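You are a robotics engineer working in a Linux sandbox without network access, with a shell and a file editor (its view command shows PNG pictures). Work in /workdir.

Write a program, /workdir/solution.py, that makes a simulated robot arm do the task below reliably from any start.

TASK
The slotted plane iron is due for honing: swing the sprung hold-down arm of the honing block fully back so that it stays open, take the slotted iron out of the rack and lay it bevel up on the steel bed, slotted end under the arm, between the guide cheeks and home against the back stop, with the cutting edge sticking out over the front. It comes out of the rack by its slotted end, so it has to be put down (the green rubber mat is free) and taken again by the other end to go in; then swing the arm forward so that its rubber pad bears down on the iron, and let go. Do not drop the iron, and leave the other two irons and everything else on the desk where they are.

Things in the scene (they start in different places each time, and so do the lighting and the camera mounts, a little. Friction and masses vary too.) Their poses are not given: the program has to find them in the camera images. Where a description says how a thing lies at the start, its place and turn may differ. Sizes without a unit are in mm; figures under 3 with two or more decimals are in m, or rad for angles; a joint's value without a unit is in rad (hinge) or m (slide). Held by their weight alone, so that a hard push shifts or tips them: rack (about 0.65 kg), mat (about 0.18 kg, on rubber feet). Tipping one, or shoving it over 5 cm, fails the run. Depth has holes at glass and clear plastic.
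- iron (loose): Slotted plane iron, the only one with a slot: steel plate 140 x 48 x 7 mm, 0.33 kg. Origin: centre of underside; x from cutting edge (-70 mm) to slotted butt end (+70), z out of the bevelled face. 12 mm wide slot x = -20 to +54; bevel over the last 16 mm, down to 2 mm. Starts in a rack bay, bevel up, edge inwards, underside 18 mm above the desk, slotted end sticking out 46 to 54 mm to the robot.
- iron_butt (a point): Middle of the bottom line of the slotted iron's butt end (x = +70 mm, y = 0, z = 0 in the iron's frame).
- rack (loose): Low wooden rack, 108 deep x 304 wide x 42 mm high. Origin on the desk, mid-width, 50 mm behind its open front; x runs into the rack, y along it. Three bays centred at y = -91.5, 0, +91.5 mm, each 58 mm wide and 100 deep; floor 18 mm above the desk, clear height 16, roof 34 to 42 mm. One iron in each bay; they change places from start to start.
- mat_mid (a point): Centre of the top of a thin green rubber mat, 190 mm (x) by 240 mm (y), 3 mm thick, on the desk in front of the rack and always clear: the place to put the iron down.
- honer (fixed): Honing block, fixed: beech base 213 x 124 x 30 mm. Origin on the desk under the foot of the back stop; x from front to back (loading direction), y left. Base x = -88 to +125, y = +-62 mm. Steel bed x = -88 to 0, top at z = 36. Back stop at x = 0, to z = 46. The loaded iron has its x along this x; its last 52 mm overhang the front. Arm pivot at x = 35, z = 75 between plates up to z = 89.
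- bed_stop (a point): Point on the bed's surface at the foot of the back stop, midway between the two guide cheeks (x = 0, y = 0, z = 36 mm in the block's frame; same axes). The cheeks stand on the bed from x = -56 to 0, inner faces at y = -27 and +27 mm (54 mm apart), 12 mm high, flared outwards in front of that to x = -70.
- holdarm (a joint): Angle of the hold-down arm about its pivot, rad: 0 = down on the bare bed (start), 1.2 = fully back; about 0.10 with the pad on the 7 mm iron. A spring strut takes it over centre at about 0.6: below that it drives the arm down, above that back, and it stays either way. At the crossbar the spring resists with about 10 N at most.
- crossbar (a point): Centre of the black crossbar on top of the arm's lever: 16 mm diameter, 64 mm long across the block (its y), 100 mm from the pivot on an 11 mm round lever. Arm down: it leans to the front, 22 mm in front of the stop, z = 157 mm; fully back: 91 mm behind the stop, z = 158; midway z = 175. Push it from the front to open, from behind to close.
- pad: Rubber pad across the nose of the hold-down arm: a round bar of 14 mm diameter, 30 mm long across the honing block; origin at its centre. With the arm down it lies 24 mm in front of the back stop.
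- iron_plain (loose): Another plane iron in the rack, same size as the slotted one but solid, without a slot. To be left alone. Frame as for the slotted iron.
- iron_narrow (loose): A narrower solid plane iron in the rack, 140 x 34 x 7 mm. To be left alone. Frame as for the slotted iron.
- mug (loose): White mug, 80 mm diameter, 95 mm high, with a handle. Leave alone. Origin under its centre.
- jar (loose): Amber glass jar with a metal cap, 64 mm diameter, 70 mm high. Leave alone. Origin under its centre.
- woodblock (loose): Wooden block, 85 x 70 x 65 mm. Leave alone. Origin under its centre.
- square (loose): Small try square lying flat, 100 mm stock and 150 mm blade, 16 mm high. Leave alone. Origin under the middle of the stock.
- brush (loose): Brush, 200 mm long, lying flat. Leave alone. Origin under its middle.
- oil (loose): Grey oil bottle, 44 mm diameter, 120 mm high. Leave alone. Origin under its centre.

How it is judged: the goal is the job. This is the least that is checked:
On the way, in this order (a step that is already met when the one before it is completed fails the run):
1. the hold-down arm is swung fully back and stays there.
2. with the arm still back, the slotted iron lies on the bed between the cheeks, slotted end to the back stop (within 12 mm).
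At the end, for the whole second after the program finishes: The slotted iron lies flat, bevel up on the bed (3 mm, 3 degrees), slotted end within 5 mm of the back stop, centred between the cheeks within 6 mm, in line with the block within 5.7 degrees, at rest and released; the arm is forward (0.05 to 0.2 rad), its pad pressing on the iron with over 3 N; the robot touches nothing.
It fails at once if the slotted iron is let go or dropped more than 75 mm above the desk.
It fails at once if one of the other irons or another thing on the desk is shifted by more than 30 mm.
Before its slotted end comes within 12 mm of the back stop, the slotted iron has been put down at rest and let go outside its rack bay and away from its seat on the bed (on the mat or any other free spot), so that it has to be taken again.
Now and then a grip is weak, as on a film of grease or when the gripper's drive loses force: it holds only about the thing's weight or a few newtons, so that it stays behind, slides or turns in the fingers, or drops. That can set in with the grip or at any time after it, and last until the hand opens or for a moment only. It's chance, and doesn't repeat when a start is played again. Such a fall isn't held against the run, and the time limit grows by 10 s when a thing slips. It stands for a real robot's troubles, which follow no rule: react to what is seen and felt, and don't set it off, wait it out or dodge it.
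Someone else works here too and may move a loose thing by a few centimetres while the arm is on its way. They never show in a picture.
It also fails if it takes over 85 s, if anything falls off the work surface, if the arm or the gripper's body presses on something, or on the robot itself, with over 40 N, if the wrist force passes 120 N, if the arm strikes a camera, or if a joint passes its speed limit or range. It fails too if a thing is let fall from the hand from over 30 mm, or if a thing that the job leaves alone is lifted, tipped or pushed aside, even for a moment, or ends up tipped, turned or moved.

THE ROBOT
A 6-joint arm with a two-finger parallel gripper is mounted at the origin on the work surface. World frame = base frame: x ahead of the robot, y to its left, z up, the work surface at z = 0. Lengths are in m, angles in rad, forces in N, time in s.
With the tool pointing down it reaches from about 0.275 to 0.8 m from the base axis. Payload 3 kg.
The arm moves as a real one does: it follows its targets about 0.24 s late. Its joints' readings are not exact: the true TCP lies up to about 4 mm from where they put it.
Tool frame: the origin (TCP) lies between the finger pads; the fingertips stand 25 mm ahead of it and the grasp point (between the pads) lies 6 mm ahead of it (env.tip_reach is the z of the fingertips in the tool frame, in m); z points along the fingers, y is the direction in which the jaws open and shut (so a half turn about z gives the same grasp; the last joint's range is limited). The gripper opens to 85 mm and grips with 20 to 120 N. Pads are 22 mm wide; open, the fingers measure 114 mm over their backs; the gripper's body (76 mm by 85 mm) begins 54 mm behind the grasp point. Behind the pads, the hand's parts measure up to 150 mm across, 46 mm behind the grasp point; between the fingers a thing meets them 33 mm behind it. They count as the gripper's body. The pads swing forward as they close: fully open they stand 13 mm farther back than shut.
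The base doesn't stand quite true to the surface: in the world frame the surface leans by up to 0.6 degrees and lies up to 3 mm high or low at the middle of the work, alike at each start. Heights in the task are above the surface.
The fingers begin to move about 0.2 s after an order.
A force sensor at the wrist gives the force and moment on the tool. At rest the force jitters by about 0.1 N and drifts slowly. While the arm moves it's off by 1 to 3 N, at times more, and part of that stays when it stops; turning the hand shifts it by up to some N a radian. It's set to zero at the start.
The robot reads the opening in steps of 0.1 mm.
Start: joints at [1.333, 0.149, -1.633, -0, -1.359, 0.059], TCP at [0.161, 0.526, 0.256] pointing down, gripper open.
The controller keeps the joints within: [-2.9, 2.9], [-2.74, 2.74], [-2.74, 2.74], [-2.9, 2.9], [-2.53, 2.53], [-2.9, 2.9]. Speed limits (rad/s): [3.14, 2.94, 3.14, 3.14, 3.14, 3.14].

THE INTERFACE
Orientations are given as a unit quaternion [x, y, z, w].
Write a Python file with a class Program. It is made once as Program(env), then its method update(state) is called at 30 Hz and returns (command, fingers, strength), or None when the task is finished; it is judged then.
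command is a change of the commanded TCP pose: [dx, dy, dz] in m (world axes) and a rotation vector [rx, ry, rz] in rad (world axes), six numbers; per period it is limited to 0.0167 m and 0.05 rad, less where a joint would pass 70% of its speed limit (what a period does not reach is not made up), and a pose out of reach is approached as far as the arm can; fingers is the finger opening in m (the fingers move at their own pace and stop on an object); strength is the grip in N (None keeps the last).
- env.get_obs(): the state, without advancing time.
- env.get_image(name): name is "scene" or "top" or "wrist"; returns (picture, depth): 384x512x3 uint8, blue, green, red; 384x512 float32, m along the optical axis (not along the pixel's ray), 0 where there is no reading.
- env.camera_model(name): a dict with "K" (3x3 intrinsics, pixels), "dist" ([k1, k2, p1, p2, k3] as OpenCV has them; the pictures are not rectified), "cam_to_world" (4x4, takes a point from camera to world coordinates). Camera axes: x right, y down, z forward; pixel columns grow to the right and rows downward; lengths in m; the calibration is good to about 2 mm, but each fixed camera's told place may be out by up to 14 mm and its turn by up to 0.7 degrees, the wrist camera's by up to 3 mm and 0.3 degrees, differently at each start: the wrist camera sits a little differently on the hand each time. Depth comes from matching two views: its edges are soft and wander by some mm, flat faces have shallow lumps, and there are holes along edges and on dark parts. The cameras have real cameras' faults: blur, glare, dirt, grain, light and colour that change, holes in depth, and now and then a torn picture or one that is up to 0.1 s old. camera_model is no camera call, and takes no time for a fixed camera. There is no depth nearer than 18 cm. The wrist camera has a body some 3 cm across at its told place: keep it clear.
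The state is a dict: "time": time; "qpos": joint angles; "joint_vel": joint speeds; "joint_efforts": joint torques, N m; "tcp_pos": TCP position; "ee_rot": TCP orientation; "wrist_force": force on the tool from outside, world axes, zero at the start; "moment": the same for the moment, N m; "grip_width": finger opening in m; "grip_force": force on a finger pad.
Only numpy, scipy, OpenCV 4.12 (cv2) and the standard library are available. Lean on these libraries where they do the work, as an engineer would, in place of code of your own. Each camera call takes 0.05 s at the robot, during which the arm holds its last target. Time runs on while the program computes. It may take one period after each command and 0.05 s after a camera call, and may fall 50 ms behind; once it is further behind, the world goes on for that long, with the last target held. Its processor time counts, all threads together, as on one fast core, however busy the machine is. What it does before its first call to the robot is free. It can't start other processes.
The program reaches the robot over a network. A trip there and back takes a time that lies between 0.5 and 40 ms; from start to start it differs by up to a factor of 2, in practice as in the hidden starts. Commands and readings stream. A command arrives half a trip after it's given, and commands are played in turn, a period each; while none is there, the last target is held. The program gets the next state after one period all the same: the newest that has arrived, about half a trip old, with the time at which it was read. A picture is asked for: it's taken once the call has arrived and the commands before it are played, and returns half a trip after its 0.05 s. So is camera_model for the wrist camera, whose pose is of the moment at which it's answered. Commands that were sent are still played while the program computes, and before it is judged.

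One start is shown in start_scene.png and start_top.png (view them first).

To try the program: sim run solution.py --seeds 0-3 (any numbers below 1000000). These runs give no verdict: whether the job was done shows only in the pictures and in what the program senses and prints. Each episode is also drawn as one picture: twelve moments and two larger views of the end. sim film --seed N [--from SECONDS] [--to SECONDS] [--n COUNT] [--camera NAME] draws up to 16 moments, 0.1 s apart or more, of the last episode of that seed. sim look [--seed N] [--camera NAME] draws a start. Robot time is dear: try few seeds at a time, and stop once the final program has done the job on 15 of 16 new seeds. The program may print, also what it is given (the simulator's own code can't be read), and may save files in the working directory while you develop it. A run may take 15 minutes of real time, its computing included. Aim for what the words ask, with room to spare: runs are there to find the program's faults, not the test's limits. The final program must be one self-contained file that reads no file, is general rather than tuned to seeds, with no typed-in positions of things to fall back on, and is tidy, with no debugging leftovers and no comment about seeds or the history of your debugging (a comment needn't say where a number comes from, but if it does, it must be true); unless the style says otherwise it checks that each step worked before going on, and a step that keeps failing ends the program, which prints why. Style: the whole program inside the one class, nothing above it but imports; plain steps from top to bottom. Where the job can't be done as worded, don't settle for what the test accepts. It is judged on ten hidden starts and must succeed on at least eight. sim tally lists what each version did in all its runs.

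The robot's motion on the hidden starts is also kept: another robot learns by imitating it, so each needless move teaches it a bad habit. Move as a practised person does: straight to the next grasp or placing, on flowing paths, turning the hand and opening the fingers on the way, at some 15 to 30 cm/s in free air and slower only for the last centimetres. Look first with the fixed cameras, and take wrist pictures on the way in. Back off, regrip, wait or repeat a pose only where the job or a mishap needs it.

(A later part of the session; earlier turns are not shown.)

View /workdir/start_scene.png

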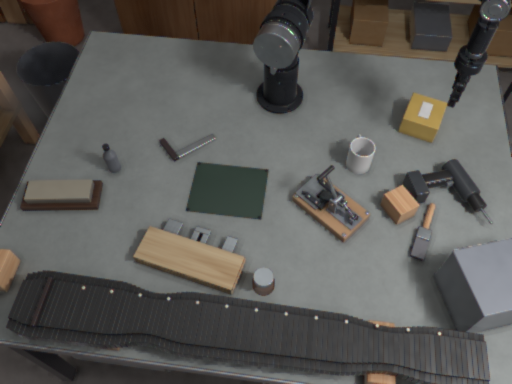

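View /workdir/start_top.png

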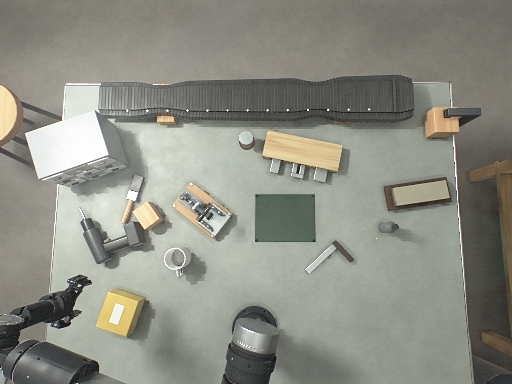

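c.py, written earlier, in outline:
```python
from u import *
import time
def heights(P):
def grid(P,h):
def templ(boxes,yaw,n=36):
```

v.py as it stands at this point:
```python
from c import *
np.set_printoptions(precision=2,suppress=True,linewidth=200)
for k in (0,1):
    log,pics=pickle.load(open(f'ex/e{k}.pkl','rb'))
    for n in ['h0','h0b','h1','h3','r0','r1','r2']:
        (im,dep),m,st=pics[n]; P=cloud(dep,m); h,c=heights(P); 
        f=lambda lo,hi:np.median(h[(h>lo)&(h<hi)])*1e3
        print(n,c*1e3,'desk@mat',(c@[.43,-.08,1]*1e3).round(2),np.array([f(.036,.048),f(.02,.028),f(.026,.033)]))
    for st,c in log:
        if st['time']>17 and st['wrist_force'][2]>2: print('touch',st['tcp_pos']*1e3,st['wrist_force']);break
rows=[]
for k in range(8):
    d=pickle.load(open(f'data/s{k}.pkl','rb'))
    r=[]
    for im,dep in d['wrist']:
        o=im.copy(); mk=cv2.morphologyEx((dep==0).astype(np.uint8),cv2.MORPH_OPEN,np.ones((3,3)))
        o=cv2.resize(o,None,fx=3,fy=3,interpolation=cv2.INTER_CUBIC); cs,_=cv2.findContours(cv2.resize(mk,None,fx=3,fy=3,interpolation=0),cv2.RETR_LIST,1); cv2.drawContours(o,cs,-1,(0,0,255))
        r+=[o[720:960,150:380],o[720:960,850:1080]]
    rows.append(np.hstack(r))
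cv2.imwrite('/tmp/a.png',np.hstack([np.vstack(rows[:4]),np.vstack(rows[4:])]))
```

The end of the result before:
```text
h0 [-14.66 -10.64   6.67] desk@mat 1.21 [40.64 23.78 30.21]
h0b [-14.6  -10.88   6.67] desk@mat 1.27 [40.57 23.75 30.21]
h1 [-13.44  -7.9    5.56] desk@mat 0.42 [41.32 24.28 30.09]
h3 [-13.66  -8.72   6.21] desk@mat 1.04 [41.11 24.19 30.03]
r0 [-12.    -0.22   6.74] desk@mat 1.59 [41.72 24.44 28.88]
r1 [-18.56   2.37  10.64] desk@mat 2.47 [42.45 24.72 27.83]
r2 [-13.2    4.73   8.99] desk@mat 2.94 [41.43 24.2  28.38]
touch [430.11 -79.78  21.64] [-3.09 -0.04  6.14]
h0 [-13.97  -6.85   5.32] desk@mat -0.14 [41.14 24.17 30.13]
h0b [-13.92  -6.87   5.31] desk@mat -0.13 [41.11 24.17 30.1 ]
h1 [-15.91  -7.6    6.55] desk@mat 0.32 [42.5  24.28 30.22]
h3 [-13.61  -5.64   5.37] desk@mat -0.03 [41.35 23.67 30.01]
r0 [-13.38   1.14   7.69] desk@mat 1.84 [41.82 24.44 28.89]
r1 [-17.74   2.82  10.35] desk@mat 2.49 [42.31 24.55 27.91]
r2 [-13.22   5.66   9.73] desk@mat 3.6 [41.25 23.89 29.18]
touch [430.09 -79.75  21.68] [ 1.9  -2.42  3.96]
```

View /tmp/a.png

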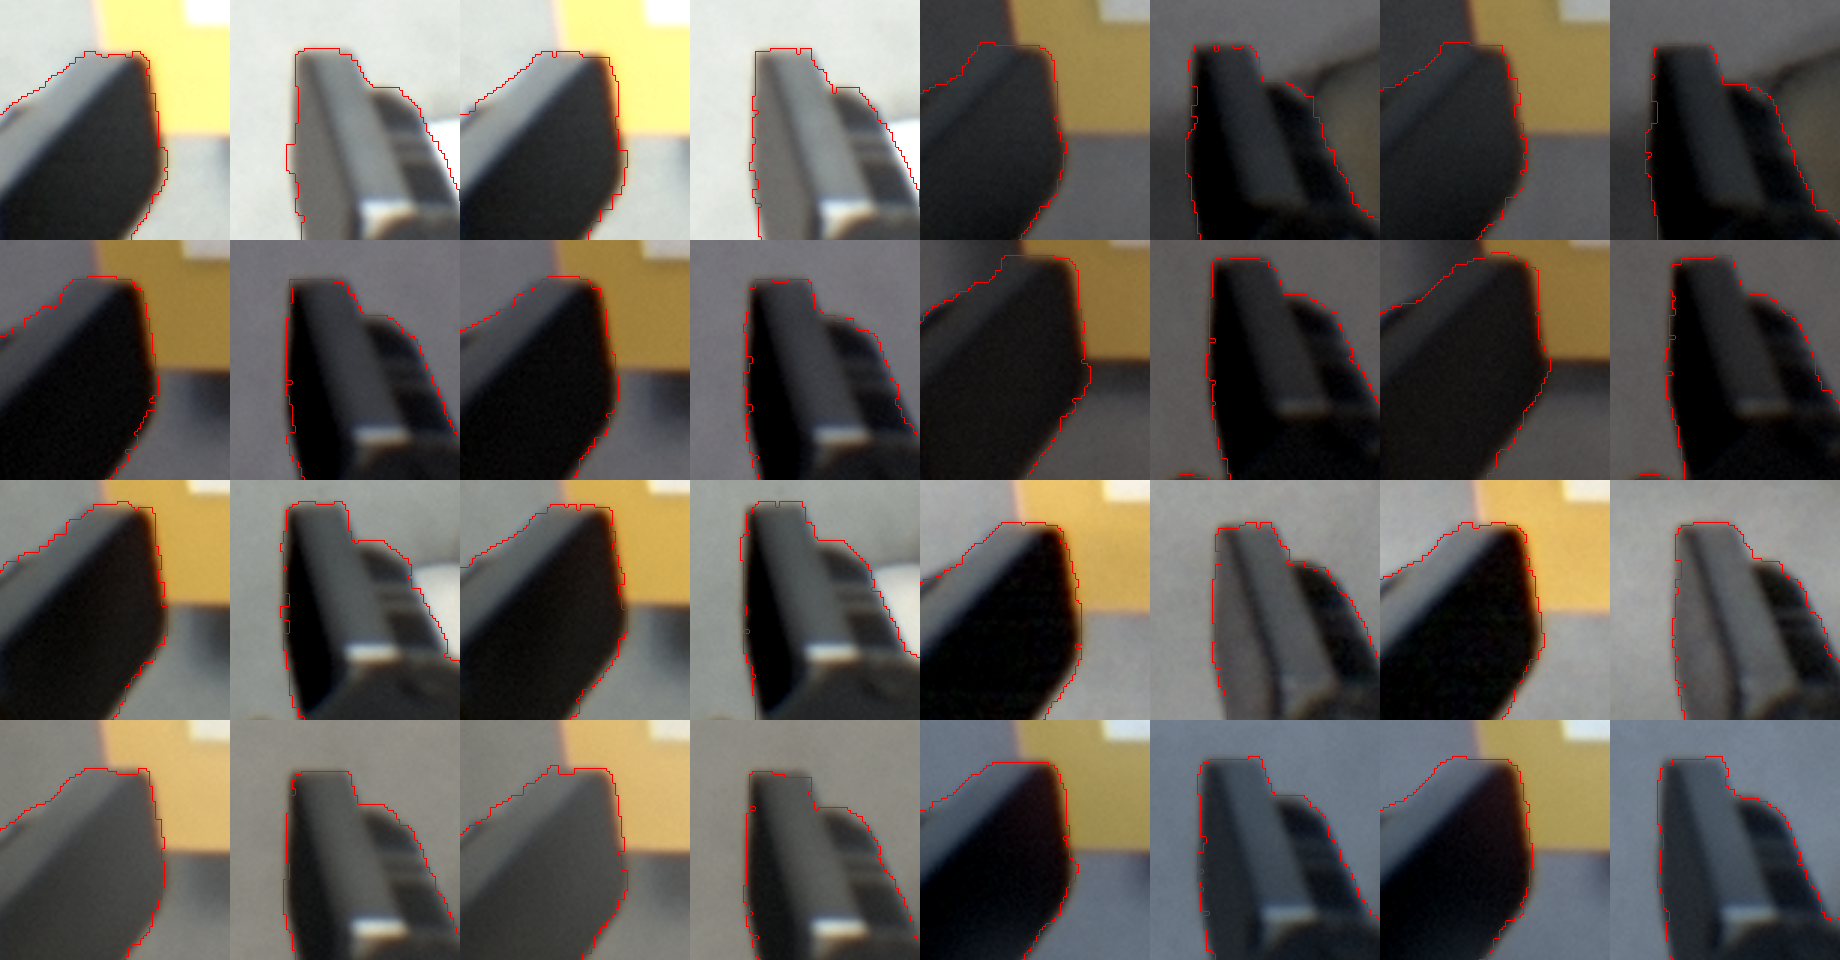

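```bash
cd /workdir; cat > v.py <<'E'
from c import *
from scipy.spatial.transform import Rotation as R
np.set_printoptions(precision=2,suppress=True,linewidth=200)
for k in range(8):
    d=pickle.load(open(f'data/s{k}.pkl','rb')); m=d['wrist_m']
    T=np.eye(4);T[:3,:3]=R.from_quat(d['st']['ee_rot']).as_matrix();T[:3,3]=d['st']['tcp_pos']
    M=np.linalg.inv(np.linalg.inv(T)@m['cam_to_world'])
    def samp(img,P):
        q=P.reshape(-1,3)@M[:3,:3].T+M[:3,3]; uv=cv2.projectPoints(q,np.zeros(3),np.zeros(3),m['K'],m['dist'])[0].reshape(P.shape[:2]+(2,)).astype(np.float32)
        return cv2.remap(img,uv,None,cv2.INTER_LINEAR)
    o=[]
    for im,dep in d['wrist']:
        hole=cv2.medianBlur((dep==0).astype(np.float32),5)
        s=np.linspace(-.005,.005,41); r=[]
        for side in(-1,1):
            X,Y=np.meshgrid(np.linspace(-.005,.005,11),side*.0427+s,indexing='ij'); a=samp(hole,np.dstack([X,Y,X*0+.012]))
            r.append(side*(.5-np.median(a.mean(1)))*10)
        for side in(-1,1):
            Y,X=np.meshgrid(side*.0455+np.linspace(-.001,.001,5)+np.mean(r[:2])/1e3,.011+s*1.4,indexing='ij'); a=samp(hole,np.dstack([X,Y,X*0+.012]))
            r.append((np.median(a.mean(1))-.5)*14)
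        o+=[(r[0]+r[1])/2,r[1]-r[0],(r[2]+r[3])/2]
    print(np.array(o))
E
python3 v.py; sim film --seed 0 --from 5.6 --to 7.1 --n 16 --camera wrist
```

```text
[ 0.54  1.21 -2.99  0.67  0.65 -3.07]
[-0.18  0.38 -1.29 -0.34  0.66 -1.21]
[ 0.29 -1.59  1.33  0.19 -1.34  1.2 ]
[ 0.34 -0.51 -3.29  0.45 -0.63 -2.86]
[-2.23  0.17 -2.15 -2.27  0.19 -2.15]
[ 0.73 -0.98  2.11  0.71 -0.95  2.37]
[ 0.52  0.9  -2.39  0.54  1.37 -2.04]
[-0.98  0.14 -1.5  -1.17 -0.27 -1.29]
picture: /workdir/pics/part_0_0.png
```

View /workdir/pics/part_0_0.png

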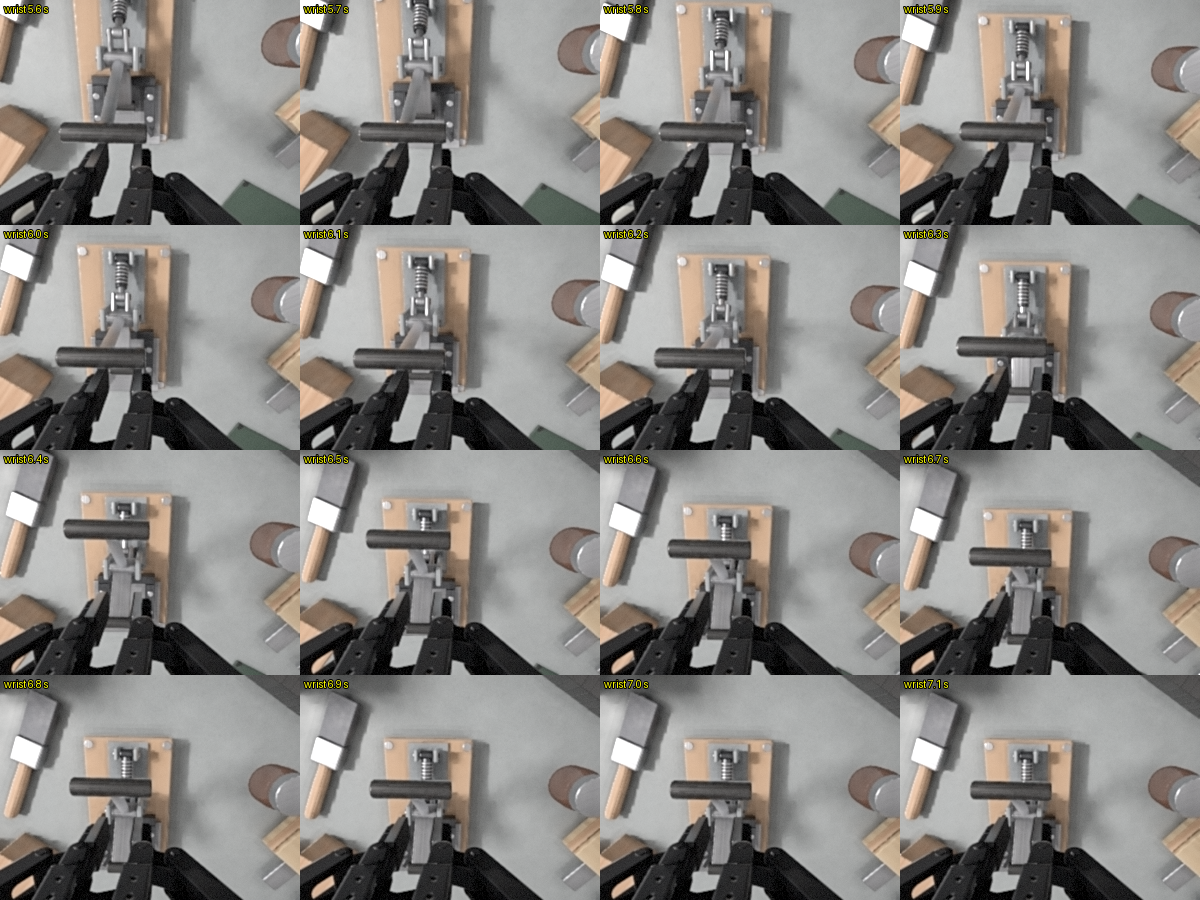

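```bash
cd /workdir; cat > solution.py <<'E'
from types import SimpleNamespace

import cv2
import numpy as np
from scipy.spatial.transform import Rotation


class Program:
    """Opens the honing block, loads the slotted iron by way of the mat and clamps it.

    A pose is [x, y, z, yaw, pitch]; a positive pitch raises its x axis. At zero pitch the hand
    points down, and its x axis is the side that carries the camera. Lengths are in m.
    The steps are generators that yield one robot command per control period.
    """

    RATE = 30
    TRIES = 4
    BLEND = 8                  # periods over which one stretch of a path flows into the next
    FAST, CARRY, NEAR, CREEP = 0.27, 0.17, 0.07, 0.005     # m/s
    TURN = 1.4                 # rad/s
    GRIP = 60                  # N
    AROUND_IRON, PUSHING = 0.066, 0.030                    # finger openings
    TIP = 0.0224               # fingertips ahead of the TCP when they hold the iron's width
    BUTT_GRASP, EDGE_GRASP = 0.044, -0.038                 # along the iron
    MAT_TOP, BED_TOP, BED_FRONT = 0.003, 0.036, -0.088

    # Shapes seen from above, as boxes (x0, x1, y0, y1, height).
    HONER = [(-.088, .125, -.062, .062, .030), (-.088, 0, -.045, .045, .038),
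             (-.02, .06, -.02, .02, .07), (.06, .11, -.008, .008, .06)]
    RACK = [(-.05, .058, -.152, .152, .042)] + [
        (-.1, -.05, y - .022, y + .022, .025) for y in (-.0915, 0, .0915)]
    IRON = [(-.062, .07, -.024, .024, 1), (-.02, .054, -.006, .006, 0)]
    IRON_BUTT = [(.028, .07, -.024, .024, 1), (.028, .054, -.006, .006, 0)]

    # Top edges (x0, y0, x1, y1, z); the material lies to the left of each.
    HONER_EDGES = [(-.075, -.062, .11, -.062, .030), (.11, .062, -.075, .062, .030),
                   (-.088, .04, -.088, -.04, .036)]
    RACK_EDGES = [(-.05, .145, -.05, -.145, .042), (-.045, -.152, .05, -.152, .042),
                  (.05, .152, -.045, .152, .042)]
    IRON_EDGES = [(-.05, -.024, .067, -.024, .007), (.067, .024, -.05, .024, .007),
                  (.07, -.02, .07, .02, .007), (-.07, .02, -.07, -.02, .002),
                  (.054, .003, .054, -.003, .007), (-.02, -.003, -.02, .003, .007)]
    BUTT_EDGES = [(.03, -.024, .067, -.024, .007), (.067, .024, .03, .024, .007),
                  (.07, -.02, .07, .02, .007)]

    def __init__(self, env):
        self.env = env
        self.steps = self.job()

    def update(self, state):
        self.state = state
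        try:
            return next(self.steps, None)
        except RuntimeError as reason:
            print("Stopped:", reason)
            return None

    # ------------------------------------------------------------------ the job

    def job(self):
        self.start()
        self.survey()
        yield from self.open_arm()
        iron = yield from self.find_in_rack()
        for _ in range(2 * self.TRIES):
            if self.seated(iron):
                break
            if self.edge_end_free(iron):
                expected = yield from self.load(iron)
            else:
                expected = yield from self.lay_on_mat(iron)
            iron = yield from self.find_iron(expected)
        else:
            raise RuntimeError("the iron could not be brought home on the bed")
        yield from self.close_arm()
        print("Done: the iron is clamped on the bed.")

    def survey(self):
        """Find the honing block, the rack and the mat roughly with the fixed cameras."""
        for _ in range(self.TRIES):
            view = self.look("top")
            chart = self.chart(view, (0.5, 0), 0.55, 0.005)
            yaws = np.radians(np.arange(-90, 91, 5))
            self.honer, honer_misfit = self.match(chart, self.HONER, yaws)
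            self.rack, rack_misfit = self.match(chart, self.RACK, yaws)
            self.mat = self.find_mat(view)
            if max(honer_misfit, rack_misfit) < 0.3 and self.mat is not None:
                self.racked = self.guess_bay([view, self.look("scene")])
                return
        raise RuntimeError("the honing block, the rack or the mat is not in sight")

    def open_arm(self):
        for _ in range(self.TRIES):
            yield from self.measure_honer()
            yield from self.push_crossbar(0.0, 0.8)
            yield from self.move(self.on(self.honer, 0.03, 0, 0.215), self.FAST)
            self.opening = self.AROUND_IRON
            yield from self.move(self.viewpoint(self.racked, self.BUTT_GRASP), self.FAST)
            if self.crossbar_seen_at(1.2):
                return
            yield from self.rise(0.21)
        raise RuntimeError("the hold-down arm does not stay back")

    def measure_honer(self):
        for _ in range(self.TRIES):
            yield from self.move(self.on(self.honer, -0.075, 0, 0.21), self.FAST)
            yield from self.settle()
            view = self.look("wrist")
            honer = self.locate(view, self.honer, self.HONER, self.HONER_EDGES)
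            if honer is not None:
                bed = self.points_in(view, honer, -.086, -.072, .02, self.BED_TOP)
                honer[2] = np.median(bed[:, 2]) - self.BED_TOP
                self.mat[:2] += honer[:2] - self.honer[:2]      # the top camera's error
                self.racked[:2] += honer[:2] - self.honer[:2]
                self.rack[:2] += honer[:2] - self.honer[:2]
                self.honer = honer
                return
        raise RuntimeError("the wrist camera does not find the honing block")

    def push_crossbar(self, start, end):
        """Push the crossbar along its arc with the sides of both fingers, past the dead centre."""
        way = np.sign(end - start)
        path = [self.on(self.honer, x - way * 0.019, 0, z + 0.013)
                for x, z in map(self.crossbar, np.linspace(start - way * 0.1, end, 10))]
        self.opening = self.PUSHING
        yield from self.move(self.on(path[0], -way * 0.008, 0, 0.004), self.CARRY)
        for pose in path:
            if not (yield from self.move(pose, self.NEAR, limit=45)):
                return

    def find_in_rack(self):
        """Measure the rack and the slotted iron from above the bay that is thought to hold it."""
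        for _ in range(self.TRIES):
            yield from self.settle()
            view = self.look("wrist")
            iron = self.detect_iron(view, self.racked, whole=False)
            if iron is not None:
                self.racked = iron
                goal = self.viewpoint(iron, self.BUTT_GRASP)
                if np.linalg.norm(goal[:2] - self.command[:2]) < 0.04:
                    return iron
            else:
                goal = self.on(self.rack, -0.08, 0, 0.22)
            yield from self.move(goal, self.FAST)
        raise RuntimeError("the slotted iron is not to be seen in the rack")

    def lay_on_mat(self, iron):
        """Take the iron by its slotted end and put it down on the mat. Returns its likely pose."""
        stuck_in = self.depth_in_rack(iron)
        if not (yield from self.take(iron, self.BUTT_GRASP, -0.002 if stuck_in > 0.06 else 0.001)):
            return (yield from self.let_go())

        # Lift it off the bay's floor and draw it straight out, past the other irons' ends.
        if stuck_in > 0:
            clear = self.on(self.command, 0, 0, 0.003)
            yield from self.move(clear, self.NEAR)
            if not (yield from self.move(self.on(clear, -stuck_in - 0.012, 0, 0), 0.12, limit=15)):
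                return (yield from self.recover())
            yield from self.move(self.on(clear, -stuck_in - 0.05, 0, 0.008), self.CARRY)
        else:
            yield from self.move(self.on(self.command, 0, 0, 0.025), self.NEAR)

        # Half of the turn to the block's direction is made now, the other half when loading.
        turn = self.wrap(self.rack[3] + np.pi - self.honer[3])
        spot = np.r_[self.mat[:2], self.floor(self.mat), self.honer[3] + 0.4 * turn, 0]
        hand = self.hand_at(spot, self.BUTT_GRASP, 0)
        if not (yield from self.move(self.on(hand, 0, 0, 0.022), self.CARRY, limit=15)):
            return (yield from self.recover())
        yield from self.set_down(hand)
        self.touch_error = self.measured()[2] - hand[2]
        self.mat_z = spot[2] + self.touch_error
        return (yield from self.let_go())

    def load(self, iron):
        """Take the iron by its edge end and slide it home on the bed. Returns its likely pose."""
        if not (yield from self.take(iron, self.EDGE_GRASP, 0.001)):
            return (yield from self.let_go())
        home = self.on(self.honer, -0.07, 0, self.BED_TOP)
        hand = self.hand_at(home, self.EDGE_GRASP, 0.001)
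        entry = self.on(hand, -0.1, 0, 0.007)
        yield from self.move(np.r_[self.command[:2], entry[2] - 0.01, self.command[3:]], 0.12)
        if not (yield from self.move(entry, self.CARRY, limit=15, lead=0.108)):
            return (yield from self.recover())
        if not self.held_level():
            return (yield from self.recover())
        if not (yield from self.move(self.on(hand, -0.006, 0, 0.003), self.NEAR, limit=8)):
            return (yield from self.recover())
        yield from self.settle()
        yield from self.feel(self.on(hand, 0.008, 0, 0.003), 2.0)
        yield from self.feel(self.on(self.command, 0, 0, -0.008), 2.0)
        return (yield from self.let_go())

    def close_arm(self):
        for _ in range(self.TRIES):
            self.opening = self.PUSHING
            yield from self.rise(0.205)
            yield from self.move(self.on(self.honer, 0.125, 0, 0.205), self.FAST)
            yield from self.push_crossbar(1.2, 0.4)
            yield from self.move(self.on(self.honer, 0.02, 0, 0.26), self.CARRY)
            yield from self.settle()
            if self.crossbar_seen_at(0.1):
                return
        raise RuntimeError("the hold-down arm does not come down on the iron")

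    # ------------------------------------------------------------------ handling the iron

    def find_iron(self, expected):
        """Look for the iron from above the end by which it is to be taken next."""
        extra = 0
        for _ in range(self.TRIES):
            goal = self.viewpoint(expected, self.next_grasp(expected))
            goal[2] += extra
            yield from self.rise(0.07)
            yield from self.move(goal, self.FAST)
            yield from self.settle()
            view = self.look("wrist")
            iron = self.detect_iron(view, expected, whole=True)
            if iron is None:
                iron = self.detect_iron(view, expected, whole=False)
            if iron is None:
                extra += 0.07
                continue
            miss = self.viewpoint(iron, self.next_grasp(iron)) - goal
            if not extra and np.linalg.norm(miss[:2]) < 0.05 and abs(miss[3]) < 0.6:
                return iron
            expected, extra = iron, 0
        raise RuntimeError("the slotted iron is lost from sight")

    def take(self, iron, along, clearance):
        """Grip the iron across its width, the fingertips `clearance` above its underside."""
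        hand = self.hand_at(iron, along, clearance)
        self.grasp = along, clearance
        self.opening = self.AROUND_IRON
        yield from self.move(self.on(hand, 0, 0, 0.03), self.CARRY)
        if not (yield from self.move(hand, self.NEAR, limit=10)):
            return False
        yield from self.settle(0.002)
        self.opening = 0.03
        for _ in range(self.RATE):
            yield self.step()
            if self.state["grip_force"] > 0.7 * self.GRIP:
                break
        self.holding = abs(self.state["grip_width"] - 0.048) < 0.004
        return self.holding

    def set_down(self, hand):
        if (yield from self.move(self.on(hand, 0, 0, 0.005), self.NEAR, limit=12)):
            yield from self.settle(0.002)
            yield from self.feel(self.on(hand, 0, 0, -0.008), 4.0)

    def recover(self):
        print("The iron slipped or met something; putting it down to take it afresh.")
        return (yield from self.let_go())

    def let_go(self):
        """Open the fingers; returns where the iron should now lie."""
        along, clearance = self.grasp
        iron = self.on(self.command, 0, 0, -self.TIP - clearance)
        if along > 0:
            iron[3:] = iron[3] + np.pi, -iron[4]
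        self.opening, self.holding = self.AROUND_IRON, False
        for _ in range(self.RATE):
            yield self.step()
            if self.state["grip_width"] > 0.052:
                break
        return self.on(iron, -along, 0, 0)

    def hand_at(self, iron, along, clearance):
        """The hand's pose for a grip at `along`, with the camera over the iron's far end."""
        hand = self.on(iron, along, 0, self.TIP + clearance)
        if along > 0:
            hand[3:] = hand[3] + np.pi, -hand[4]
        azimuth = np.arctan2(hand[1], hand[0])
        hand[3] = azimuth + self.wrap(hand[3] - azimuth)
        return hand

    def viewpoint(self, iron, along):
        hand = self.hand_at(iron, along, 0)
        hand[2], hand[4] = 0.205 if self.on_bed(iron) else 0.14, 0
        return hand

    def next_grasp(self, iron):
        return self.EDGE_GRASP if self.edge_end_free(iron) else self.BUTT_GRASP

    def edge_end_free(self, iron):
        twist = self.wrap(iron[3] - np.arctan2(iron[1], iron[0]))
        return self.depth_in_rack(iron) < -0.03 and abs(twist) < np.radians(140)

    def depth_in_rack(self, iron):
        """How far the cutting edge lies behind the rack's front."""
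        x, y, _ = self.local(self.rack, self.on(iron, -0.07, 0, 0)[:3])
        return x + 0.05 if abs(y) < 0.17 else -1.0

    def on_bed(self, iron):
        x, y, z = self.local(self.honer, iron[:3])
        return (x > self.BED_FRONT - 0.01 and abs(y) < 0.006 and abs(z - self.BED_TOP) < 0.005
                and abs(self.wrap(iron[3] - self.honer[3])) < 0.09 and iron[4] == 0)

    def seated(self, iron):
        return self.on_bed(iron) and self.local(self.honer, iron[:3])[0] > -0.07 - 0.0035

    def floor(self, pose):
        return self.desk @ [pose[0], pose[1], 1] + self.MAT_TOP

    def held_level(self):
        self.look("wrist")
        return True

    @staticmethod
    def crossbar(angle):
        """The crossbar's (x, z) in the block's frame at an angle of the hold-down arm."""
        return 0.035 + 0.1 * np.sin(angle - 0.606), 0.075 + 0.1 * np.cos(angle - 0.606)

    # ------------------------------------------------------------------ seeing

    def start(self):
        """Take over the hand's pose and the cameras' models; calibrate the wrist camera."""
        self.command = self.measured()
        self.trail = [self.command.copy()] * self.BLEND
        self.opening, self.holding = 0.085, False
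        self.cameras = {}
        pixels = np.mgrid[:384, :512][::-1].reshape(2, -1).T.astype(np.float32)
        for name in ("wrist", "top", "scene"):
            model = self.env.camera_model(name)
            step = 2 if name == "wrist" else 1
            some = np.ascontiguousarray(pixels.reshape(384, 512, 2)[::step, ::step])
            rays = cv2.undistortPoints(some.reshape(-1, 1, 2), model["K"], model["dist"])
            rays = np.dstack([rays.reshape(some.shape), np.ones(some.shape[:2], np.float32)])
            self.cameras[name] = SimpleNamespace(K=model["K"], dist=model["dist"], rays=rays,
                                                 step=step, pose=model["cam_to_world"])
        wrist = self.cameras["wrist"]
        wrist.pose = np.linalg.inv(self.tool_matrix(self.state)) @ wrist.pose
        wrist.pose[:3, 3] += self.mount_error(wrist, self.env.get_image("wrist")[1])

    def mount_error(self, camera, depth):
        """The wrist camera's offset from its told place, from the open fingertips' outline."""
        near = cv2.medianBlur((depth == 0).astype(np.float32), 5)
        half, front, tip = self.state["grip_width"] / 2, 0.011, self.env.tip_reach - 0.013
        across, along = np.meshgrid(np.linspace(-.007, .007, 57), np.linspace(-1, 1, 9))

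        def overhang(x, y):
            seen = self.sample(near, camera, np.dstack([x, y, np.full_like(x, tip)]))
            return (np.median(seen.mean(axis=1)) - 0.5) * 0.014

        left, right = (side * (half - overhang(0.005 * along, side * half + across))
                       for side in (-1, 1))
        ahead = front + np.mean([overhang(front + across, y + 0.001 * along)
                                 for y in (left - 0.003, right + 0.003)])
        told = camera.pose[:3, 3]
        seen = np.array([ahead, (left + right) / 2, tip])
        error = [front, 0, tip] - (seen - told) * 2 * half / (right - left) - told
        return error if np.linalg.norm(error) < 0.006 else np.zeros(3)

    def look(self, name):
        """A picture with its points in the world and their heights above the desk."""
        camera = self.cameras[name]
        colour, depth = self.env.get_image(name)
        pose = camera.pose
        if name == "wrist":
            pose = self.tool_matrix(self.env.get_obs()) @ pose
        depth = np.where(depth > 0, depth, np.nan)
        step = camera.step
        points = (camera.rays * depth[::step, ::step, None]) @ pose[:3, :3].T + pose[:3, 3]
        low = points[::4, ::4].reshape(-1, 3)
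        low = low[(abs(low[:, 2]) < 0.035) & (low[:, 0] > 0.1) & (np.hypot(*low.T[:2]) < 0.8)]
        desk = self.fit_plane(low, (0.012, 0.006, 0.004) if step == 1 else (0.008, 0.003, 0.002))
        height = points[..., 2] - points[..., :2] @ desk[:2] - desk[2]
        return SimpleNamespace(K=camera.K, dist=camera.dist, pose=pose, colour=colour, depth=depth,
                               points=points, height=height, desk=desk)

    @staticmethod
    def fit_plane(points, bands):
        """z = a x + b y + c through the points, leaving out those beyond ever narrower bands."""
        if len(points) < 20:
            return np.zeros(3)
        rows = np.c_[points[:, :2], np.ones(len(points))]
        plane = np.array([0, 0, np.median(points[:, 2])])
        for band in bands:
            near = abs(rows @ plane - points[:, 2]) < band
            plane = np.linalg.lstsq(rows[near], points[near, 2], rcond=None)[0]
        return plane

    @staticmethod
    def sample(image, view, points):
        """The image's values where a 2-D array of points appears in it."""
        inside = (points.reshape(-1, 3) - view.pose[:3, 3]) @ view.pose[:3, :3]
        flat = inside[:, :2] / inside[:, 2:]
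        r2 = (flat ** 2).sum(axis=1, keepdims=True)
        flat = flat * (1 + view.dist[0] * r2 + view.dist[1] * r2 ** 2)
        pixels = (flat * np.diag(view.K)[:2] + view.K[:2, 2]).astype(np.float32)
        return cv2.remap(image, pixels.reshape(points.shape[:2] + (2,)), None, cv2.INTER_LINEAR,
                         borderValue=(np.nan,) * 3)

    @staticmethod
    def chart(view, centre, radius, cell):
        """A map of heights seen from straight above; `known` marks the cells with a reading."""
        size = int(2 * radius / cell)
        corner = np.asarray(centre[:2]) - radius
        valid = np.isfinite(view.height)
        index = np.rint((view.points[valid][:, :2] - corner) / cell).astype(int)
        within = ((index >= 0) & (index < size)).all(axis=1)
        heights = np.full((size, size), -1, np.float32)
        np.maximum.at(heights, tuple(index[within].T), view.height[valid][within].astype("f4"))
        heights = cv2.medianBlur(np.where(heights > -1, heights, cv2.dilate(heights, None)), 3)
        known = (heights > -1).astype(np.float32)
        return SimpleNamespace(values=np.clip(heights, 0, 0.08), known=known, corner=corner,
                               cell=cell)

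    @staticmethod
    def match(chart, boxes, yaws, margin=0.012):
        """The pose at which a shape, with free ground round it, fits a chart best; its misfit."""
        reach = int((max(np.hypot(max(-b[0], b[1]), b[3]) for b in boxes) + margin) / chart.cell)
        u, v = np.mgrid[-reach:reach + 1, -reach:reach + 1] * chart.cell
        values = chart.values * chart.known
        best = None, np.inf
        for yaw in yaws:
            x, y = u * np.cos(yaw) + v * np.sin(yaw), v * np.cos(yaw) - u * np.sin(yaw)
            shape, region = np.zeros((2,) + x.shape, np.float32)
            for x0, x1, y0, y1, z in boxes:
                shape[(x > x0) & (x < x1) & (y > y0) & (y < y1)] = z
                region[(x > x0) & (x < x1 + margin) & (y > y0 - margin) & (y < y1 + margin)] = 1
            # Squared differences; an unseen cell of the shape costs half as much as an empty one.
            cost = (cv2.matchTemplate(values ** 2, region, cv2.TM_CCORR)
                    - 2 * cv2.matchTemplate(values, shape, cv2.TM_CCORR)
                    + cv2.matchTemplate(0.5 + 0.5 * chart.known, shape ** 2, cv2.TM_CCORR))
            misfit, _, (column, row), _ = cv2.minMaxLoc(cost / (shape ** 2).sum())
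            if misfit < best[1]:
                place = chart.corner + (np.array([row, column]) + reach) * chart.cell
                best = np.r_[place, 0, yaw, 0], misfit
        return best

    def fit_edges(self, view, pose, edges):
        """Refine a pose's place and yaw on the steps in depth along its top edges, or None."""
        spots, normals = [], []
        for x0, y0, x1, y1, z in edges:
            length = np.hypot(x1 - x0, y1 - y0)
            line = np.linspace([x0, y0, z], [x1, y1, z], int(length / 0.003) + 2)
            spots += list(line)
            normals += [[(y1 - y0) / length, (x0 - x1) / length, 0]] * len(line)
        spots, normals = np.array(spots), np.array(normals)
        rows = np.c_[normals[:, :2], np.cross(spots, normals)[:, 2]]
        for reach in (0.009, 0.005):
            offsets = np.linspace(-reach, reach, 37)
            probes = spots[:, None] + offsets[:, None] * normals[:, None]
            probes = probes @ self.axes(pose).T + pose[:3]
            # How far below each probe the surface lies that is seen in its direction.
            range_ = (probes - view.pose[:3, 3]) @ view.pose[:3, 2]
            below = (self.sample(view.depth, view, probes) / range_ - 1) * (
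                view.pose[2, 3] - probes[..., 2])
            votes = np.nan_to_num(np.sign(0.0035 - below))
            score = 2 * votes.cumsum(axis=1) - votes.sum(axis=1, keepdims=True)
            first, last = score.argmax(axis=1), 36 - score[:, ::-1].argmax(axis=1)
            good = (score.max(axis=1) > 26) & (first > 1) & (last < 34)
            shift = (offsets[first] + offsets[last]) / 2 + reach / 36
            if good.sum() < 15:
                return None
            weight = good.astype(float)
            for _ in range(5):
                normal = (rows.T * weight) @ rows + np.diag([0.05, 0.05, 1e-4])
                fix = np.linalg.solve(normal, (rows.T * weight) @ shift)
                weight = good / (1 + ((rows @ fix - shift) / 0.001) ** 2)
            pose = self.on(pose, fix[0], fix[1], 0)
            pose[3] += fix[2]
        return pose

    def locate(self, view, rough, boxes, edges):
        """The exact pose of a thing that stands on the desk near a rough pose, or None."""
        chart = self.chart(view, rough, 0.25, 0.004)
        pose, misfit = self.match(chart, boxes, rough[3] + np.radians(np.arange(-12, 13, 3)))
        pose[2] = view.desk @ [pose[0], pose[1], 1]
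        return self.fit_edges(view, pose, edges) if misfit < 0.45 else None

    def points_in(self, view, pose, x0, x1, half_width, z, band=0.006):
        """The points seen in a flat box in a pose's frame."""
        points = view.points.reshape(-1, 3)
        x, y, up = self.local(pose, points).T
        return points[(x > x0) & (x < x1) & (abs(y) < half_width) & (abs(up - z) < band)]

    def detect_iron(self, view, expected, whole):
        """The slotted iron's pose from all of it, or from the end that sticks out of the rack."""
        if whole and self.on_bed(expected):
            self.honer_seen = self.fit_edges(view, self.honer, self.HONER_EDGES)
            iron = self.fit_edges(view, expected, self.IRON_EDGES)
            if iron is not None:
                return iron
        if whole:
            yaws = expected[3] + np.radians(np.arange(-180, 180, 8))
        else:
            rack = self.locate(view, self.rack, self.RACK, self.RACK_EDGES)
            if rack is None:
                return None
            self.rack, self.desk = rack, view.desk
            yaws = [rack[3] + np.pi]

        # Map what stands out from its surroundings and is no wider than an iron.
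        chart = self.chart(view, self.on(self.command, 0.03, 0, 0), 0.27, 0.003)
        ground = cv2.morphologyEx(chart.values, cv2.MORPH_OPEN, np.ones((21, 21), np.uint8))
        chart.values = np.clip((chart.values - ground - 0.002) / 0.003, 0, 1)
        iron, misfit = self.match(chart, self.IRON if whole else self.IRON_BUTT, yaws, 0.009)
        self.last_misfit = misfit
        if misfit > 0.25:
            return None

        # Height and pitch from the two rails beside the slot.
        start = -0.045 if whole else 0.032
        top = self.local(iron, self.points_in(view, iron, start, 0.065, 0.02, 0.04, 0.05))
        top = top[abs(top[:, 1]) > 0.01]
        slope, level = np.polyfit(top[:, 0], top[:, 2], 1)
        top = top[abs(top[:, 2] - slope * top[:, 0] - level) < 0.003]
        if len(top) < 30:
            return None
        slope, level = np.polyfit(top[:, 0], top[:, 2], 1)
        if abs(slope) < 0.05:
            slope, level = 0, np.median(top[:, 2])
        iron[2], iron[4] = level, np.arctan(slope)
        iron = self.fit_edges(view, self.on(iron, 0, 0, -0.007),
                              self.IRON_EDGES if whole else self.BUTT_EDGES)
        if iron is not None and not whole:
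            butt = self.on(iron, self.BUTT_GRASP, 0, 0)
            butt[3] = self.rack[3] + np.pi
            iron = self.on(butt, -self.BUTT_GRASP, 0, 0)
        return iron

    def find_mat(self, view):
        """The centre of the largest green patch that lies flat on the desk, or None."""
        blue, green, red = cv2.split(np.log(cv2.blur(view.colour, (5, 5)).astype("f4") + 8))
        flat = abs(cv2.medianBlur(np.nan_to_num(view.height).astype("f4"), 5)) < 0.012
        greenness = green - red
        patch = flat & (greenness > np.median(greenness[flat]) + 0.1) & (green > blue - 0.05)
        patch = cv2.morphologyEx(patch.astype(np.uint8), cv2.MORPH_OPEN, np.ones((5, 5), np.uint8))
        count, labels, stats, _ = cv2.connectedComponentsWithStats(patch)
        if count < 2:
            return None
        points = view.points[labels == 1 + stats[1:, cv2.CC_STAT_AREA].argmax()]
        centre, size, _ = cv2.minAreaRect(points[np.isfinite(points[:, 0]), :2].astype("f4"))
        return np.array(centre) if 0.12 < min(size) and max(size) < 0.3 else None

    def guess_bay(self, views):
        """The rough pose of the racked iron that looks most hollow along its middle."""
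        hollow = np.zeros(3)
        bays = (-0.0915, 0, 0.0915)
        for view in views:
            chart = self.chart(view, self.rack, 0.22, 0.004)
            rack, _ = self.match(chart, self.RACK, self.rack[3] + np.radians([-4, -2, 0, 2, 4]))
            rack[2] = view.desk @ [rack[0], rack[1], 1]
            grey = np.log(cv2.cvtColor(view.colour, cv2.COLOR_BGR2GRAY).astype("f4") + 8)
            for i, bay in enumerate(bays):
                x, y = np.meshgrid(np.linspace(-.08, -.06, 6), bay + np.arange(-7, 8) * 0.003)
                probes = np.dstack([x, y, np.full_like(x, 0.025)]) @ self.axes(rack).T + rack[:3]
                profile = self.sample(grey, view, probes).mean(axis=1)
                hollow[i] += (np.minimum(profile[:-8], profile[8:]) - profile[4:-4]).max()
        self.hollow = hollow
        return self.on(self.rack, -0.03, bays[hollow.argmax()], 0.018) + [0, 0, 0, np.pi, 0]

    def crossbar_seen_at(self, angle):
        x, z = self.crossbar(angle)
        for name in ("scene", "top", "scene"):
            view = self.look(name)
            centre = self.honer.copy()
            centre[2] = view.desk @ [centre[0], centre[1], 1]
            self.bar_count = len(self.points_in(view, centre, x - 0.04, x + 0.04, 0.06, z, 0.018))
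            if self.bar_count > 15:
                return True
        return False

    # ------------------------------------------------------------------ moving

    def move(self, goal, speed, limit=None, lead=0.0):
        """Head for a pose, flowing on from the last move. The point `lead` ahead of the hand goes
        straight. Returns False, halted, if the force changes by `limit` or the iron is lost."""
        start, end = self.on(self.trail[-1], lead, 0, 0), self.on(goal, lead, 0, 0)
        seconds = max(np.linalg.norm(goal[:3] - self.trail[-1][:3]) / speed,
                      np.linalg.norm(end[3:] - start[3:]) / self.TURN)
        rest = self.state["wrist_force"]
        for pose in np.linspace(start, end, int(np.ceil(seconds * self.RATE)) + 1)[1:]:
            yield self.step(self.on(pose, -lead, 0, 0))
            if limit and (np.linalg.norm(self.state["wrist_force"] - rest) > limit
                          or self.holding and self.state["grip_width"] < 0.043):
                yield from self.halt(self.measured())
                return False
        return True

    def rise(self, height):
        goal = self.trail[-1].copy()
        goal[2] = max(goal[2], height)
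        yield from self.move(goal, self.FAST)

    def feel(self, goal, force):
        """Creep towards a pose until something resists, and stay there. True on contact."""
        start = self.trail[-1]
        distance = np.linalg.norm(goal[:3] - start[:3])
        way = (goal[:3] - start[:3]) / distance
        rest = self.state["wrist_force"]
        for pose in np.linspace(start, goal, int(distance / self.CREEP * self.RATE)):
            self.trail = [pose] * self.BLEND
            yield self.step()
            if (rest - self.state["wrist_force"]) @ way > force:
                pose[:3] += way * ((self.measured()[:3] - pose[:3]) @ way - 0.0005)
                yield from self.halt(pose)
                return True
        return False

    def halt(self, pose):
        self.trail = [pose] * self.BLEND
        yield self.step()

    def settle(self, tolerance=0.0015):
        """Let the arm catch up with its target."""
        for _ in range(2 * self.RATE):
            error = self.measured() - self.trail[-1]
            if np.linalg.norm(error[:3]) < tolerance and np.linalg.norm(error[3:]) < 0.008:
                return
            yield self.step()

    def step(self, pose=None):
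        """One period's command. The hand follows the running mean of the poses last given."""
        self.trail = self.trail[1:] + [self.trail[-1] if pose is None else pose]
        change = np.mean(self.trail, axis=0) - self.command
        change /= max(1, np.linalg.norm(change[:3]) / 0.016, np.linalg.norm(change[3:]) / 0.049)
        turn = self.axes(self.command + change) @ self.axes(self.command).T
        self.command = self.command + change
        return np.r_[change[:3], Rotation.from_matrix(turn).as_rotvec()], self.opening, self.GRIP

    def measured(self):
        """The hand's pose as the robot reads it."""
        position, ahead = self.state["tcp_pos"], self.tool_matrix(self.state)[:3, 0]
        azimuth = np.arctan2(position[1], position[0])
        yaw = azimuth + self.wrap(np.arctan2(ahead[1], ahead[0]) - azimuth)
        return np.r_[position, yaw, np.arcsin(ahead[2])]

    # ------------------------------------------------------------------ geometry

    @staticmethod
    def tool_matrix(state):
        matrix = np.eye(4)
        matrix[:3, :3] = Rotation.from_quat(state["ee_rot"]).as_matrix()
        matrix[:3, 3] = state["tcp_pos"]
        return matrix

    @staticmethod
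    def axes(pose):
        return Rotation.from_euler("ZY", [pose[3], -pose[4]]).as_matrix()

    def on(self, pose, x, y, z):
        """The pose shifted along its own axes (z up)."""
        return np.r_[pose[:3] + self.axes(pose) @ [x, y, z], pose[3:]]

    def local(self, pose, points):
        return (points - pose[:3]) @ self.axes(pose)

    @staticmethod
    def wrap(angle):
        return (angle + np.pi) % (2 * np.pi) - np.pi
E
cat > off.py <<'E'
import pickle,numpy as np,time,cv2
from solution import Program
np.set_printoptions(precision=1,suppress=True,linewidth=200)
def fmt(p): return None if p is None else np.r_[p[:3]*1e3,np.degrees(p[3:])]
class Env:
    tip_reach=.025
    def __init__(s,d): s.d=d; s.o=d['st']; s.w=d['wrist'][0]
    def get_image(s,n): return s.w if n=='wrist' else s.d[n][0]
    def camera_model(s,n): return s.d[n+'_m']
    def get_obs(s): return s.o
if __name__=='__main__':
  for k in range(8):
    d=pickle.load(open(f'data/s{k}.pkl','rb')); p=Program(Env(d)); p.state=d['st']; t=time.process_time(); p.start(); t1=time.process_time(); p.survey()
    print(k,p.cameras['wrist'].pose[:3,3]*1e3-[76.1,23.6,-118.1],fmt(p.honer),fmt(p.rack),p.mat*1e3,p.hollow*10,p.crossbar_seen_at(0),p.bar_count,p.crossbar_seen_at(1.2),p.bar_count,round(t1-t,2),round(time.process_time()-t1,2))
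  for k in range(2):
    log,pics=pickle.load(open(f'ex/e{k}.pkl','rb'))
    H=pics['H'];K=pics['K']
    for n in ['h0','h0b','h1','h3','h_move','r0','r1','r2']:
        p.env.w=pics[n][0]; p.state=p.env.o=pics[n][2]; p.command=p.measured(); t=time.process_time(); v=p.look('wrist')
        p.honer=np.r_[H[:2],0,H[2],0]; p.rack=np.r_[K[:2],0,K[2],0]
        if n[0]=='h': print(n,fmt(p.locate(v,p.honer,p.HONER,p.HONER_EDGES)),time.process_time()-t)
        else: print(n,fmt(p.detect_iron(v,p.rack,False)),fmt(p.rack),p.last_misfit,time.process_time()-t)
E
python3 off.py
```

```text
0 [ 2.2 -0.9  1.8] [685. -95.   0.  80.   0.] [ 680. -125.    0.  -10.    0.] [ 433.5 -118.7] [24.3  0.2  0.5] False 0 False 0 0.11 0.3
1 [0.9 0.  0.7] [585. 200.   0.  45.   0.] [ 640. -250.    0.   -5.    0.] [ 427.7 -131.2] [ 0.1 -0.1 17.3] True 83 False 0 0.14 0.44
2 [ 0.   0.1 -2.5] [460. 175.   0.  40.   0.] [ 685. -195.    0.  -10.    0.] [ 417.3 -119.2] [ 0.3 13.5  0.2] True 94 False 0 0.14 0.45
3 [ 3.7 -0.2 -0.7] [515. 265.   0.  30.   0.] [ 630. -140.    0.   -5.    0.] [ 438.1 -118.5] [ 0.3 20.8  0.5] True 90 False 0 0.14 0.42
4 [2.  2.2 0.4] [600. 145.   0.  55.   0.] [ 655. -185.    0.  -30.    0.] [ 413.2 -103.1] [ 0.2 -0.  12.6] True 87 False 0 0.14 0.43
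5 [-1.3 -0.5 -1.6] [595. 140.   0.  55.   0.] [ 650. -150.    0.  -10.    0.] [ 423.5 -120.6] [ 0.1 -0.6 25.6] True 79 False 0 0.14 0.42
6 [ 1.3 -0.8  1.5] [625. 115.   0.  40.   0.] [ 660. -175.    0.  -15.    0.] [ 424.9 -125.8] [24.4  0.3 -0.4] True 109 False 0 0.13 0.46
7 [1.4 0.9 0.2] [520. 230.   0.  55.   0.] [ 645. -210.    0.  -25.    0.] [ 426.5 -123.6] [21.   0.1  0.4] True 94 False 0 0.14 0.41
h0 [603.3 125.6  -3.6  55.5   0. ] 0.1194352830000005
h0b [603.4 125.4  -3.6  55.2   0. ] 0.09556774799999967
h1 [603.4 125.3  -3.7  55.4   0. ] 0.09546858700000005
h3 [603.6 125.2  -3.4  56.3   0. ] 0.04537338999999996
h_move [612.8 111.5  -5.2  56.2   0. ] 0.022600434000000114
r0 None [ 655.1 -196.6   -1.4  -31.     0. ] 0.38924649357795715 0.026751640999999715
r1 None [ 655.1 -196.7   -2.4  -31.     0. ] 0.392365962266922 0.026697910999999408
r2 None [ 656.3 -196.6   -0.8  -31.     0. ] 0.3070981502532959 0.025614909999999824
h0 [568.1 260.3  -4.4  28.9   0. ] 0.02456045799999984
h0b [558.7 254.6  -4.4  28.7   0. ] 0.02339186600000076
h1 [567.9 259.8  -4.5  28.7   0. ] 0.022963196000000075
h3 [568.1 260.   -4.1  29.7   0. ] 0.02302705500000002
h_move [582.7 242.1  -6.8  27.9   0. ] 0.023569865999999884
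r0 None [ 661.3 -122.1   -1.6  -10.6    0. ] 0.2941268980503082 0.02741367299999986
r1 None [ 659.  -134.8   -2.1  -10.7    0. ] 0.27760276198387146 0.027644642000000275
r2 None [ 653.5 -120.5    0.2  -10.6    0. ] 0.3323014974594116 0.02603760999999949
```

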